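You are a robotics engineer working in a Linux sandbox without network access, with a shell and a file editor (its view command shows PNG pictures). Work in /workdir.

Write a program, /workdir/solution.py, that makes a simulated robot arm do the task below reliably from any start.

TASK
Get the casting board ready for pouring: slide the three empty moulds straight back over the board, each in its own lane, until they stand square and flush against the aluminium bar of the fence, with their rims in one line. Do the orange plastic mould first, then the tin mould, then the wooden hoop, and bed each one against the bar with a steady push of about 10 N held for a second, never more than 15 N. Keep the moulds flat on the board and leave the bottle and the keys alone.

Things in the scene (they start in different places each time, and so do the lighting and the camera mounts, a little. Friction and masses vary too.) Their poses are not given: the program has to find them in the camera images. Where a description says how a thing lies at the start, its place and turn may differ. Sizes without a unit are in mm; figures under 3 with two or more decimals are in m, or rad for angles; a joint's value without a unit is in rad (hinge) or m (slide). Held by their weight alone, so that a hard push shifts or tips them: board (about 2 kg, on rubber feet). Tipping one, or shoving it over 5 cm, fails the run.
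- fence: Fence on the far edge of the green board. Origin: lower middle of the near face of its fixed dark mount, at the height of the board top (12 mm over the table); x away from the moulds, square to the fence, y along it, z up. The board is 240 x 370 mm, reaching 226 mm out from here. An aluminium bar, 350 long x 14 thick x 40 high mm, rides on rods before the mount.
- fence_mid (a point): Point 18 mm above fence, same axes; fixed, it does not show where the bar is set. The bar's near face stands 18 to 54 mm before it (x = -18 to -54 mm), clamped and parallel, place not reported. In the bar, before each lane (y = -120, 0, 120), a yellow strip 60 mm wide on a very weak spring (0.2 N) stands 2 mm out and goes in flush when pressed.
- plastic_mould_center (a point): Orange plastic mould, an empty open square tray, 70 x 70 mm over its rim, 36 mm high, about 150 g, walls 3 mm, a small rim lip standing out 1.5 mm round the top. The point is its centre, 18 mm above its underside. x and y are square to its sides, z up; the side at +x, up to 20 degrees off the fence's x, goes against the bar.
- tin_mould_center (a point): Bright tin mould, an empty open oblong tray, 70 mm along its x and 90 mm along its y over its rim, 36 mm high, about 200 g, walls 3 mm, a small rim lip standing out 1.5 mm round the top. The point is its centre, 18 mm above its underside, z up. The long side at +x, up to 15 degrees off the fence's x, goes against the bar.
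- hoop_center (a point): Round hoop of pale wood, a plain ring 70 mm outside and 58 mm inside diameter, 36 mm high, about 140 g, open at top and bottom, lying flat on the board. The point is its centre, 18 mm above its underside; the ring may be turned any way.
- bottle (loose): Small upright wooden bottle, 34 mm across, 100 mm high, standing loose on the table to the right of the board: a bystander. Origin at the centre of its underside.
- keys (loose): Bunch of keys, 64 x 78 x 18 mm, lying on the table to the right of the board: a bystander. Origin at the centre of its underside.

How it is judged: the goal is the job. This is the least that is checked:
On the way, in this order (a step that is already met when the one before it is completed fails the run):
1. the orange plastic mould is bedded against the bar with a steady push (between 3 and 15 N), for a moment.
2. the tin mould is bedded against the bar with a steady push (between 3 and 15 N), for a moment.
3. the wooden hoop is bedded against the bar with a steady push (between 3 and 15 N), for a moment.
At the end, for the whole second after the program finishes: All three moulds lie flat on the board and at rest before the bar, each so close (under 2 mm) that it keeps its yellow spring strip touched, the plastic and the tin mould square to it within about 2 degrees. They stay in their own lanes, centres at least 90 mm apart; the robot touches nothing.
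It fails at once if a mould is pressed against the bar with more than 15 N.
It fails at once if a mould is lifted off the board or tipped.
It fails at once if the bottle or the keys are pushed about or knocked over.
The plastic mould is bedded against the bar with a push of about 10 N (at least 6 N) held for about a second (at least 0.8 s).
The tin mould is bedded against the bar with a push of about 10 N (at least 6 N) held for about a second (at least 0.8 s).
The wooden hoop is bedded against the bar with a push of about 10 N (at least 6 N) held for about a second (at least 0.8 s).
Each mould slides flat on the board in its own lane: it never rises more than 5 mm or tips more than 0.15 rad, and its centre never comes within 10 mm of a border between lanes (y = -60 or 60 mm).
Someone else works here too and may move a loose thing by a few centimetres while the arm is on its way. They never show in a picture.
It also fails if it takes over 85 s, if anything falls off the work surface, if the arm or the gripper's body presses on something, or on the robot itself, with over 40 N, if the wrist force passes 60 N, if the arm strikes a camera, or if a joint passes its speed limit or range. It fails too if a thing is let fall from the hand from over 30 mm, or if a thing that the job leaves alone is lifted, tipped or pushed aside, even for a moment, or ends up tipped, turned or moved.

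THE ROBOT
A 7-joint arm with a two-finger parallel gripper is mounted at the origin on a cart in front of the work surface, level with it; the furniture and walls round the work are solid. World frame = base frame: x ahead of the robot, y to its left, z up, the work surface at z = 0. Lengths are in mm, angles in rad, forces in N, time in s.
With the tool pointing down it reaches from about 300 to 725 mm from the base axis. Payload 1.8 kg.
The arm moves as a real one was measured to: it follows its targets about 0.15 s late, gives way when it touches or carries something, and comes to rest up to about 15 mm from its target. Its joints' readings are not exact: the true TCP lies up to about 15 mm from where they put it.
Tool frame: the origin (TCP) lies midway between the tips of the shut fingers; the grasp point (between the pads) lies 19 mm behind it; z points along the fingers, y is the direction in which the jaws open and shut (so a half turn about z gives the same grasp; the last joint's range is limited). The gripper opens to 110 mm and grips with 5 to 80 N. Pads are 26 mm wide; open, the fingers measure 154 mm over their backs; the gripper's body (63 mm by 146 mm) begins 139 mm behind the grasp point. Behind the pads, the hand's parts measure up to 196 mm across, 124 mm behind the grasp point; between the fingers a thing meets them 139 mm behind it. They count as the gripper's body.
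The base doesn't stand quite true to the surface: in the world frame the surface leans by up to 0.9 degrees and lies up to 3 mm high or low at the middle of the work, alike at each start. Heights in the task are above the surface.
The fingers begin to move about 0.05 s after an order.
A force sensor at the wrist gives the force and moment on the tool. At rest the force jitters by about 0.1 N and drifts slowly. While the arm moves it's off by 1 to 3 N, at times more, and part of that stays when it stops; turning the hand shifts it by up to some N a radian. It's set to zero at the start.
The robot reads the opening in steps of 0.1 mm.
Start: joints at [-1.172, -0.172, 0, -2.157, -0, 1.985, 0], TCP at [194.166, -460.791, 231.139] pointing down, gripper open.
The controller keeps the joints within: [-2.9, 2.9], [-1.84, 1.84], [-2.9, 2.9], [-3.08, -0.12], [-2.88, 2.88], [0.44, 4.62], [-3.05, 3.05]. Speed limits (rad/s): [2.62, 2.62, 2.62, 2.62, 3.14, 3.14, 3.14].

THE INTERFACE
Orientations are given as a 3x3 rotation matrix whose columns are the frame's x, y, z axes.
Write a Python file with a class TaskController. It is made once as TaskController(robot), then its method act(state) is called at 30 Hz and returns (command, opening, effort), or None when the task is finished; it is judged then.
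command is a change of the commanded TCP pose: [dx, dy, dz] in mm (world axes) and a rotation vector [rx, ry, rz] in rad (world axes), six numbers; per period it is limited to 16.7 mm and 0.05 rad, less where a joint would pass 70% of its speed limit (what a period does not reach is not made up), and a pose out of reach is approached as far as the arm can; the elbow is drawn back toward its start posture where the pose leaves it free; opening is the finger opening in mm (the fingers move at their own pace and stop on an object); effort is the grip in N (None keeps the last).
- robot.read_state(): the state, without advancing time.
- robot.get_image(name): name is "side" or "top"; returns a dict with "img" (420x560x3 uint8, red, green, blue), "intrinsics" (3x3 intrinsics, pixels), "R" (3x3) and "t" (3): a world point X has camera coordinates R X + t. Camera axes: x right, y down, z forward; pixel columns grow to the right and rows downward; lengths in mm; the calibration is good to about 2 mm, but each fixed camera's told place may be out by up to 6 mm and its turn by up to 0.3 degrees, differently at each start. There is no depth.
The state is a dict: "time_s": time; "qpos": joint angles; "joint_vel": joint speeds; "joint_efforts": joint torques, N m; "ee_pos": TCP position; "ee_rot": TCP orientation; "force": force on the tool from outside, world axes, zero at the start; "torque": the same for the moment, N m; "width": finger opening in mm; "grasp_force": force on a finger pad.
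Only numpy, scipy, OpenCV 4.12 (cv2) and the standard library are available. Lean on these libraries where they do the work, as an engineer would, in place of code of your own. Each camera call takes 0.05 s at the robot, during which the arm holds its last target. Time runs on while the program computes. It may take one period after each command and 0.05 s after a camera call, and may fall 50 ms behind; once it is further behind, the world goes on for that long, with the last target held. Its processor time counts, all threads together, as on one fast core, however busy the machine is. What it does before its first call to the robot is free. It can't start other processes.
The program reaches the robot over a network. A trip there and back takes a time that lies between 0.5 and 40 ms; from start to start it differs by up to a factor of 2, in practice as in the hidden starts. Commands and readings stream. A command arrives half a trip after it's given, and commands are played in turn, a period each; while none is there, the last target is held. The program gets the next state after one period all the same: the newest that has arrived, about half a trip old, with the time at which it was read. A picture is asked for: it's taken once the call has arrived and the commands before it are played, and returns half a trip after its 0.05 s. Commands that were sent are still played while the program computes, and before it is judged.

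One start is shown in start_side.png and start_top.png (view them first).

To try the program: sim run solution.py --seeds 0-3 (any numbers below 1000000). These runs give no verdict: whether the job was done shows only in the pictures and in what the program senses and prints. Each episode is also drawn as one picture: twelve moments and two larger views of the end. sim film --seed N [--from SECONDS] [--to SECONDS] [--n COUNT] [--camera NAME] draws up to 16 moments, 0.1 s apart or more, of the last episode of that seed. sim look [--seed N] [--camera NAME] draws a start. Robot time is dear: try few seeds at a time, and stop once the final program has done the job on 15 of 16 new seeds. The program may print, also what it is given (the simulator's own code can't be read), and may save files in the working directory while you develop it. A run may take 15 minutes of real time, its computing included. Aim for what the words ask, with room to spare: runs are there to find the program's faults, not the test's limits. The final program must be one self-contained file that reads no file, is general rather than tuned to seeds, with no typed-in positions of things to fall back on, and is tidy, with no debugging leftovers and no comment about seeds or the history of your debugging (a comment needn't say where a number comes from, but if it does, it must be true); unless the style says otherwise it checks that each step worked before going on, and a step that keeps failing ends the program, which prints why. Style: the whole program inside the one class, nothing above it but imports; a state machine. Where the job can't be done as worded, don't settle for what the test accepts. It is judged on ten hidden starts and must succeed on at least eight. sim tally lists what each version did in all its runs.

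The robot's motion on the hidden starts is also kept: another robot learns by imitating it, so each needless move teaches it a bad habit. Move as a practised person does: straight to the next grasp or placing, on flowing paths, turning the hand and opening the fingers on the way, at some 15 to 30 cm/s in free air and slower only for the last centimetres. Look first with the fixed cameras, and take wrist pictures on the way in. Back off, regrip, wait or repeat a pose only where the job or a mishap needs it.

View /workdir/start_side.png

View /workdir/start_top.png

```bash
cd /workdir; ls -la; sim --help; sim run --help; sim look --help; sim film --help; nproc; python3 -c "import matplotlib; print(matplotlib.__version__)"
```

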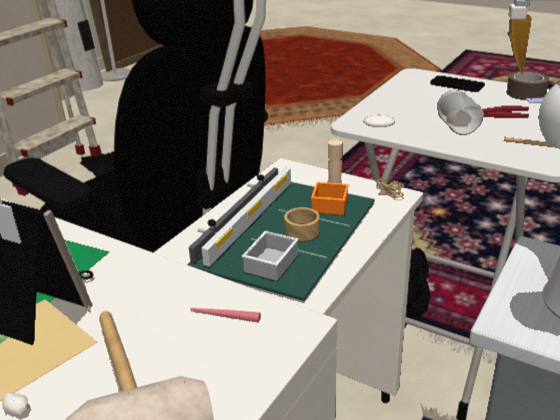

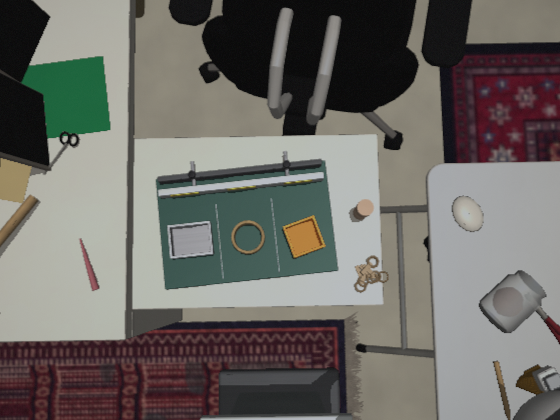

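```text
total 684
drwxr-xr-x  3 agent agent   4096 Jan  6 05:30 .
drwxr-xr-x 23 root  root    4096 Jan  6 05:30 ..
drwxr-xr-x  2 agent agent   4096 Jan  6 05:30 pics
-rw-r--r--  1 agent agent 398409 Jan  1  1970 start_side.png
-rw-r--r--  1 agent agent 283345 Jan  1  1970 start_top.png
usage: sim [-h] {run,look,film,tally} ...

positional arguments:
  {run,look,film,tally}

options:
  -h, --help            show this help message and exit
usage: sim run [-h] [--seeds SEEDS] [--film] program

positional arguments:
  program

options:
  -h, --help     show this help message and exit
  --seeds SEEDS
  --film
usage: sim look [-h] [--seed SEED] [--camera CAMERA]

options:
  -h, --help       show this help message and exit
  --seed SEED
  --camera CAMERA
usage: sim film [-h] [--seed SEED] [--from START] [--to STOP] [--n N]
                [--camera CAMERA]

options:
  -h, --help       show this help message and exit
  --seed SEED
  --from START
  --to STOP
  --n N
  --camera CAMERA
4
Traceback (most recent call last):
  File "<string>", line 1, in <module>
    import matplotlib; print(matplotlib.__version__)
    ^^^^^^^^^^^^^^^^^
ModuleNotFoundError: No module named 'matplotlib'
```

```bash
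cd /workdir; mkdir -p data; cat > grab.py <<'E'
import numpy as np, pickle, time, os
class TaskController:
    def __init__(s, robot):
        s.r=robot
    def act(s, st):
        d={n:s.r.get_image(n) for n in("top","side")}
        d['top2']=s.r.get_image('top')
        d['st']=st
        n=len(os.listdir('/workdir/data'))
        pickle.dump(d,open(f'/workdir/data/g{time.time_ns()}.pkl','wb'))
        np.set_printoptions(precision=3,suppress=True)
        for n in("top","side"): print(n,d[n]['intrinsics'],d[n]['R'],-d[n]['R'].T@d[n]['t'])
        print(st)
        return None
E
sim run grab.py --seeds 0-1; ls data pics; sim tally
```

```text
seed 0: ran (1.46 s)
  peaks (forces smoothed over 0.04 s; joint_speed as a share of its limit): {'wrist_N': 0.07, 'joint_speed': 0.0}
  printed:
    top [[630.255   0.    279.091]
     [  0.    630.255 205.699]
     [  0.      0.      1.   ]] [[ 0.003 -1.    -0.006]
     [-0.994 -0.002 -0.106]
     [ 0.106  0.006 -0.994]] [ 455.018    6.179 1359.824]
    side [[639.779   0.    288.571]
     [  0.    639.779 199.912]
     [  0.      0.      1.   ]] [[-0.861 -0.509 -0.016]
     [-0.233  0.422 -0.876]
     [ 0.453 -0.75  -0.482]] [-29.363 985.97  692.499]
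    {'time_s': 0.0, 'qpos': array([-1.172, -0.168,  0.   , -2.156, -0.   ,  1.985,  0.   ]), 'joint_vel': array([-0.003, -0.001, -0.002,  0.   ,  0.001,  0.004,  0.   ]), 'joint_efforts': array([ -0.093, -27.66 ,  -0.174,  25.508,   0.726,   2.703,  -0.006]), 'ee_pos': array([ 194.197, -460.863,  229.741]), 'ee_rot': array([[ 0.388, -0.922, -0.001],
           [-0.922, -0.388,  0.002],
           [-0.002,  0.   , -1.   ]]), 'force': array([0., 0., 0.]), 'torque': array([-0.002, -0.001, -0.003]), 'grasp_force': 0.0, 'width': 110.448}
seed 1: ran (1.47 s)
  peaks (forces smoothed over 0.04 s; joint_speed as a share of its limit): {'wrist_N': 0.07, 'joint_speed': 0.0}
  printed:
    top [[630.255   0.    279.091]
     [  0.    630.255 205.699]
     [  0.      0.      1.   ]] [[-0.019 -1.    -0.003]
     [-0.997  0.019 -0.081]
     [ 0.081  0.001 -0.997]] [ 454.784   -4.476 1355.256]
    side [[639.779   0.    288.571]
     [  0.    639.779 199.912]
     [  0.      0.      1.   ]] [[-0.869 -0.494 -0.009]
     [-0.24   0.438 -0.866]
     [ 0.432 -0.751 -0.5  ]] [-11.729 990.777 715.701]
    {'time_s': 0.0, 'qpos': array([-1.172, -0.168, -0.   , -2.156,  0.   ,  1.985, -0.   ]), 'joint_vel': array([-0.002,  0.   ,  0.002,  0.002,  0.001,  0.002,  0.001]), 'joint_efforts': array([ -0.084, -27.596,  -0.143,  25.584,   0.783,   2.728,  -0.007]), 'ee_pos': array([ 194.198, -460.868,  229.733]), 'ee_rot': array([[ 0.388, -0.922, -0.001],
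           [-0.922, -0.388,  0.002],
           [-0.002, -0.   , -1.   ]]), 'force': array([0., 0., 0.]), 'torque': array([ 0.003, -0.006,  0.002]), 'grasp_force': 0.0, 'width': 110.448}
2 run
data:
g1799213475075812911.pkl
g1799213475089913092.pkl

pics:
version 1, grab.py: 2 runs, on seeds 0-1; peak wrist force 0 N, highest fall 0 mm, largest shift of a thing to be left alone 0 mm
The program as it stands hasn't run.
```

```bash
cd /workdir; sim run grab.py --seeds 2-11 | grep -A5 -E "^seed" | grep -E "seed|\] \[" ; cat > v.py <<'E'
import pickle,glob,cv2,numpy as np
fs=sorted(glob.glob('data/g*.pkl'))
T=[];S=[]
for f in fs:
    d=pickle.load(open(f,'rb'))
    T.append(cv2.resize(d['top']['img'][110:330,130:410,::-1],None,fx=2,fy=2,interpolation=cv2.INTER_CUBIC))
    S.append(cv2.resize(d['side']['img'][110:330,160:440,::-1],None,fx=2,fy=2,interpolation=cv2.INTER_CUBIC))
for n,L in(('T',T),('S',S)):
    cv2.imwrite(n+'.png',np.vstack([np.hstack(L[i:i+3]) for i in range(0,12,3)]))
d=pickle.load(open(fs[0],'rb'))
print(np.std(d['top']['img'].astype(float)-d['top2']['img']))
cv2.imwrite('z.png',np.vstack([cv2.resize(d['top']['img'][140:310,140:360,::-1],None,fx=5,fy=5,interpolation=cv2.INTER_NEAREST),cv2.resize(d['side']['img'][140:310,170:390,::-1],None,fx=5,fy=5,interpolation=cv2.INTER_NEAREST)]))
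E
python3 v.py; ls pics
```

View /workdir/T.png

View /workdir/S.png

View /workdir/z.png

```text
seed 2: ran (1.46 s)
     [  0.      0.      1.   ]] [[-0.029 -0.999 -0.014]
seed 3: ran (1.46 s)
     [  0.      0.      1.   ]] [[-0.012 -1.    -0.012]
seed 4: ran (1.47 s)
     [  0.      0.      1.   ]] [[-0.033 -0.999 -0.003]
seed 5: ran (1.46 s)
     [  0.      0.      1.   ]] [[-0.02  -1.    -0.006]
seed 6: ran (1.46 s)
     [  0.      0.      1.   ]] [[ 0.024 -1.    -0.01 ]
seed 7: ran (1.46 s)
     [  0.      0.      1.   ]] [[-0.016 -1.     0.018]
seed 8: ran (1.46 s)
     [  0.      0.      1.   ]] [[-0.029 -1.     0.003]
seed 9: ran (1.47 s)
     [  0.      0.      1.   ]] [[ 0.01  -1.    -0.02 ]
seed 10: ran (1.47 s)
     [  0.      0.      1.   ]] [[-0.029 -1.     0.003]
seed 11: ran (1.47 s)
     [  0.      0.      1.   ]] [[ 0.01  -1.    -0.008]
1.227293474971643
```

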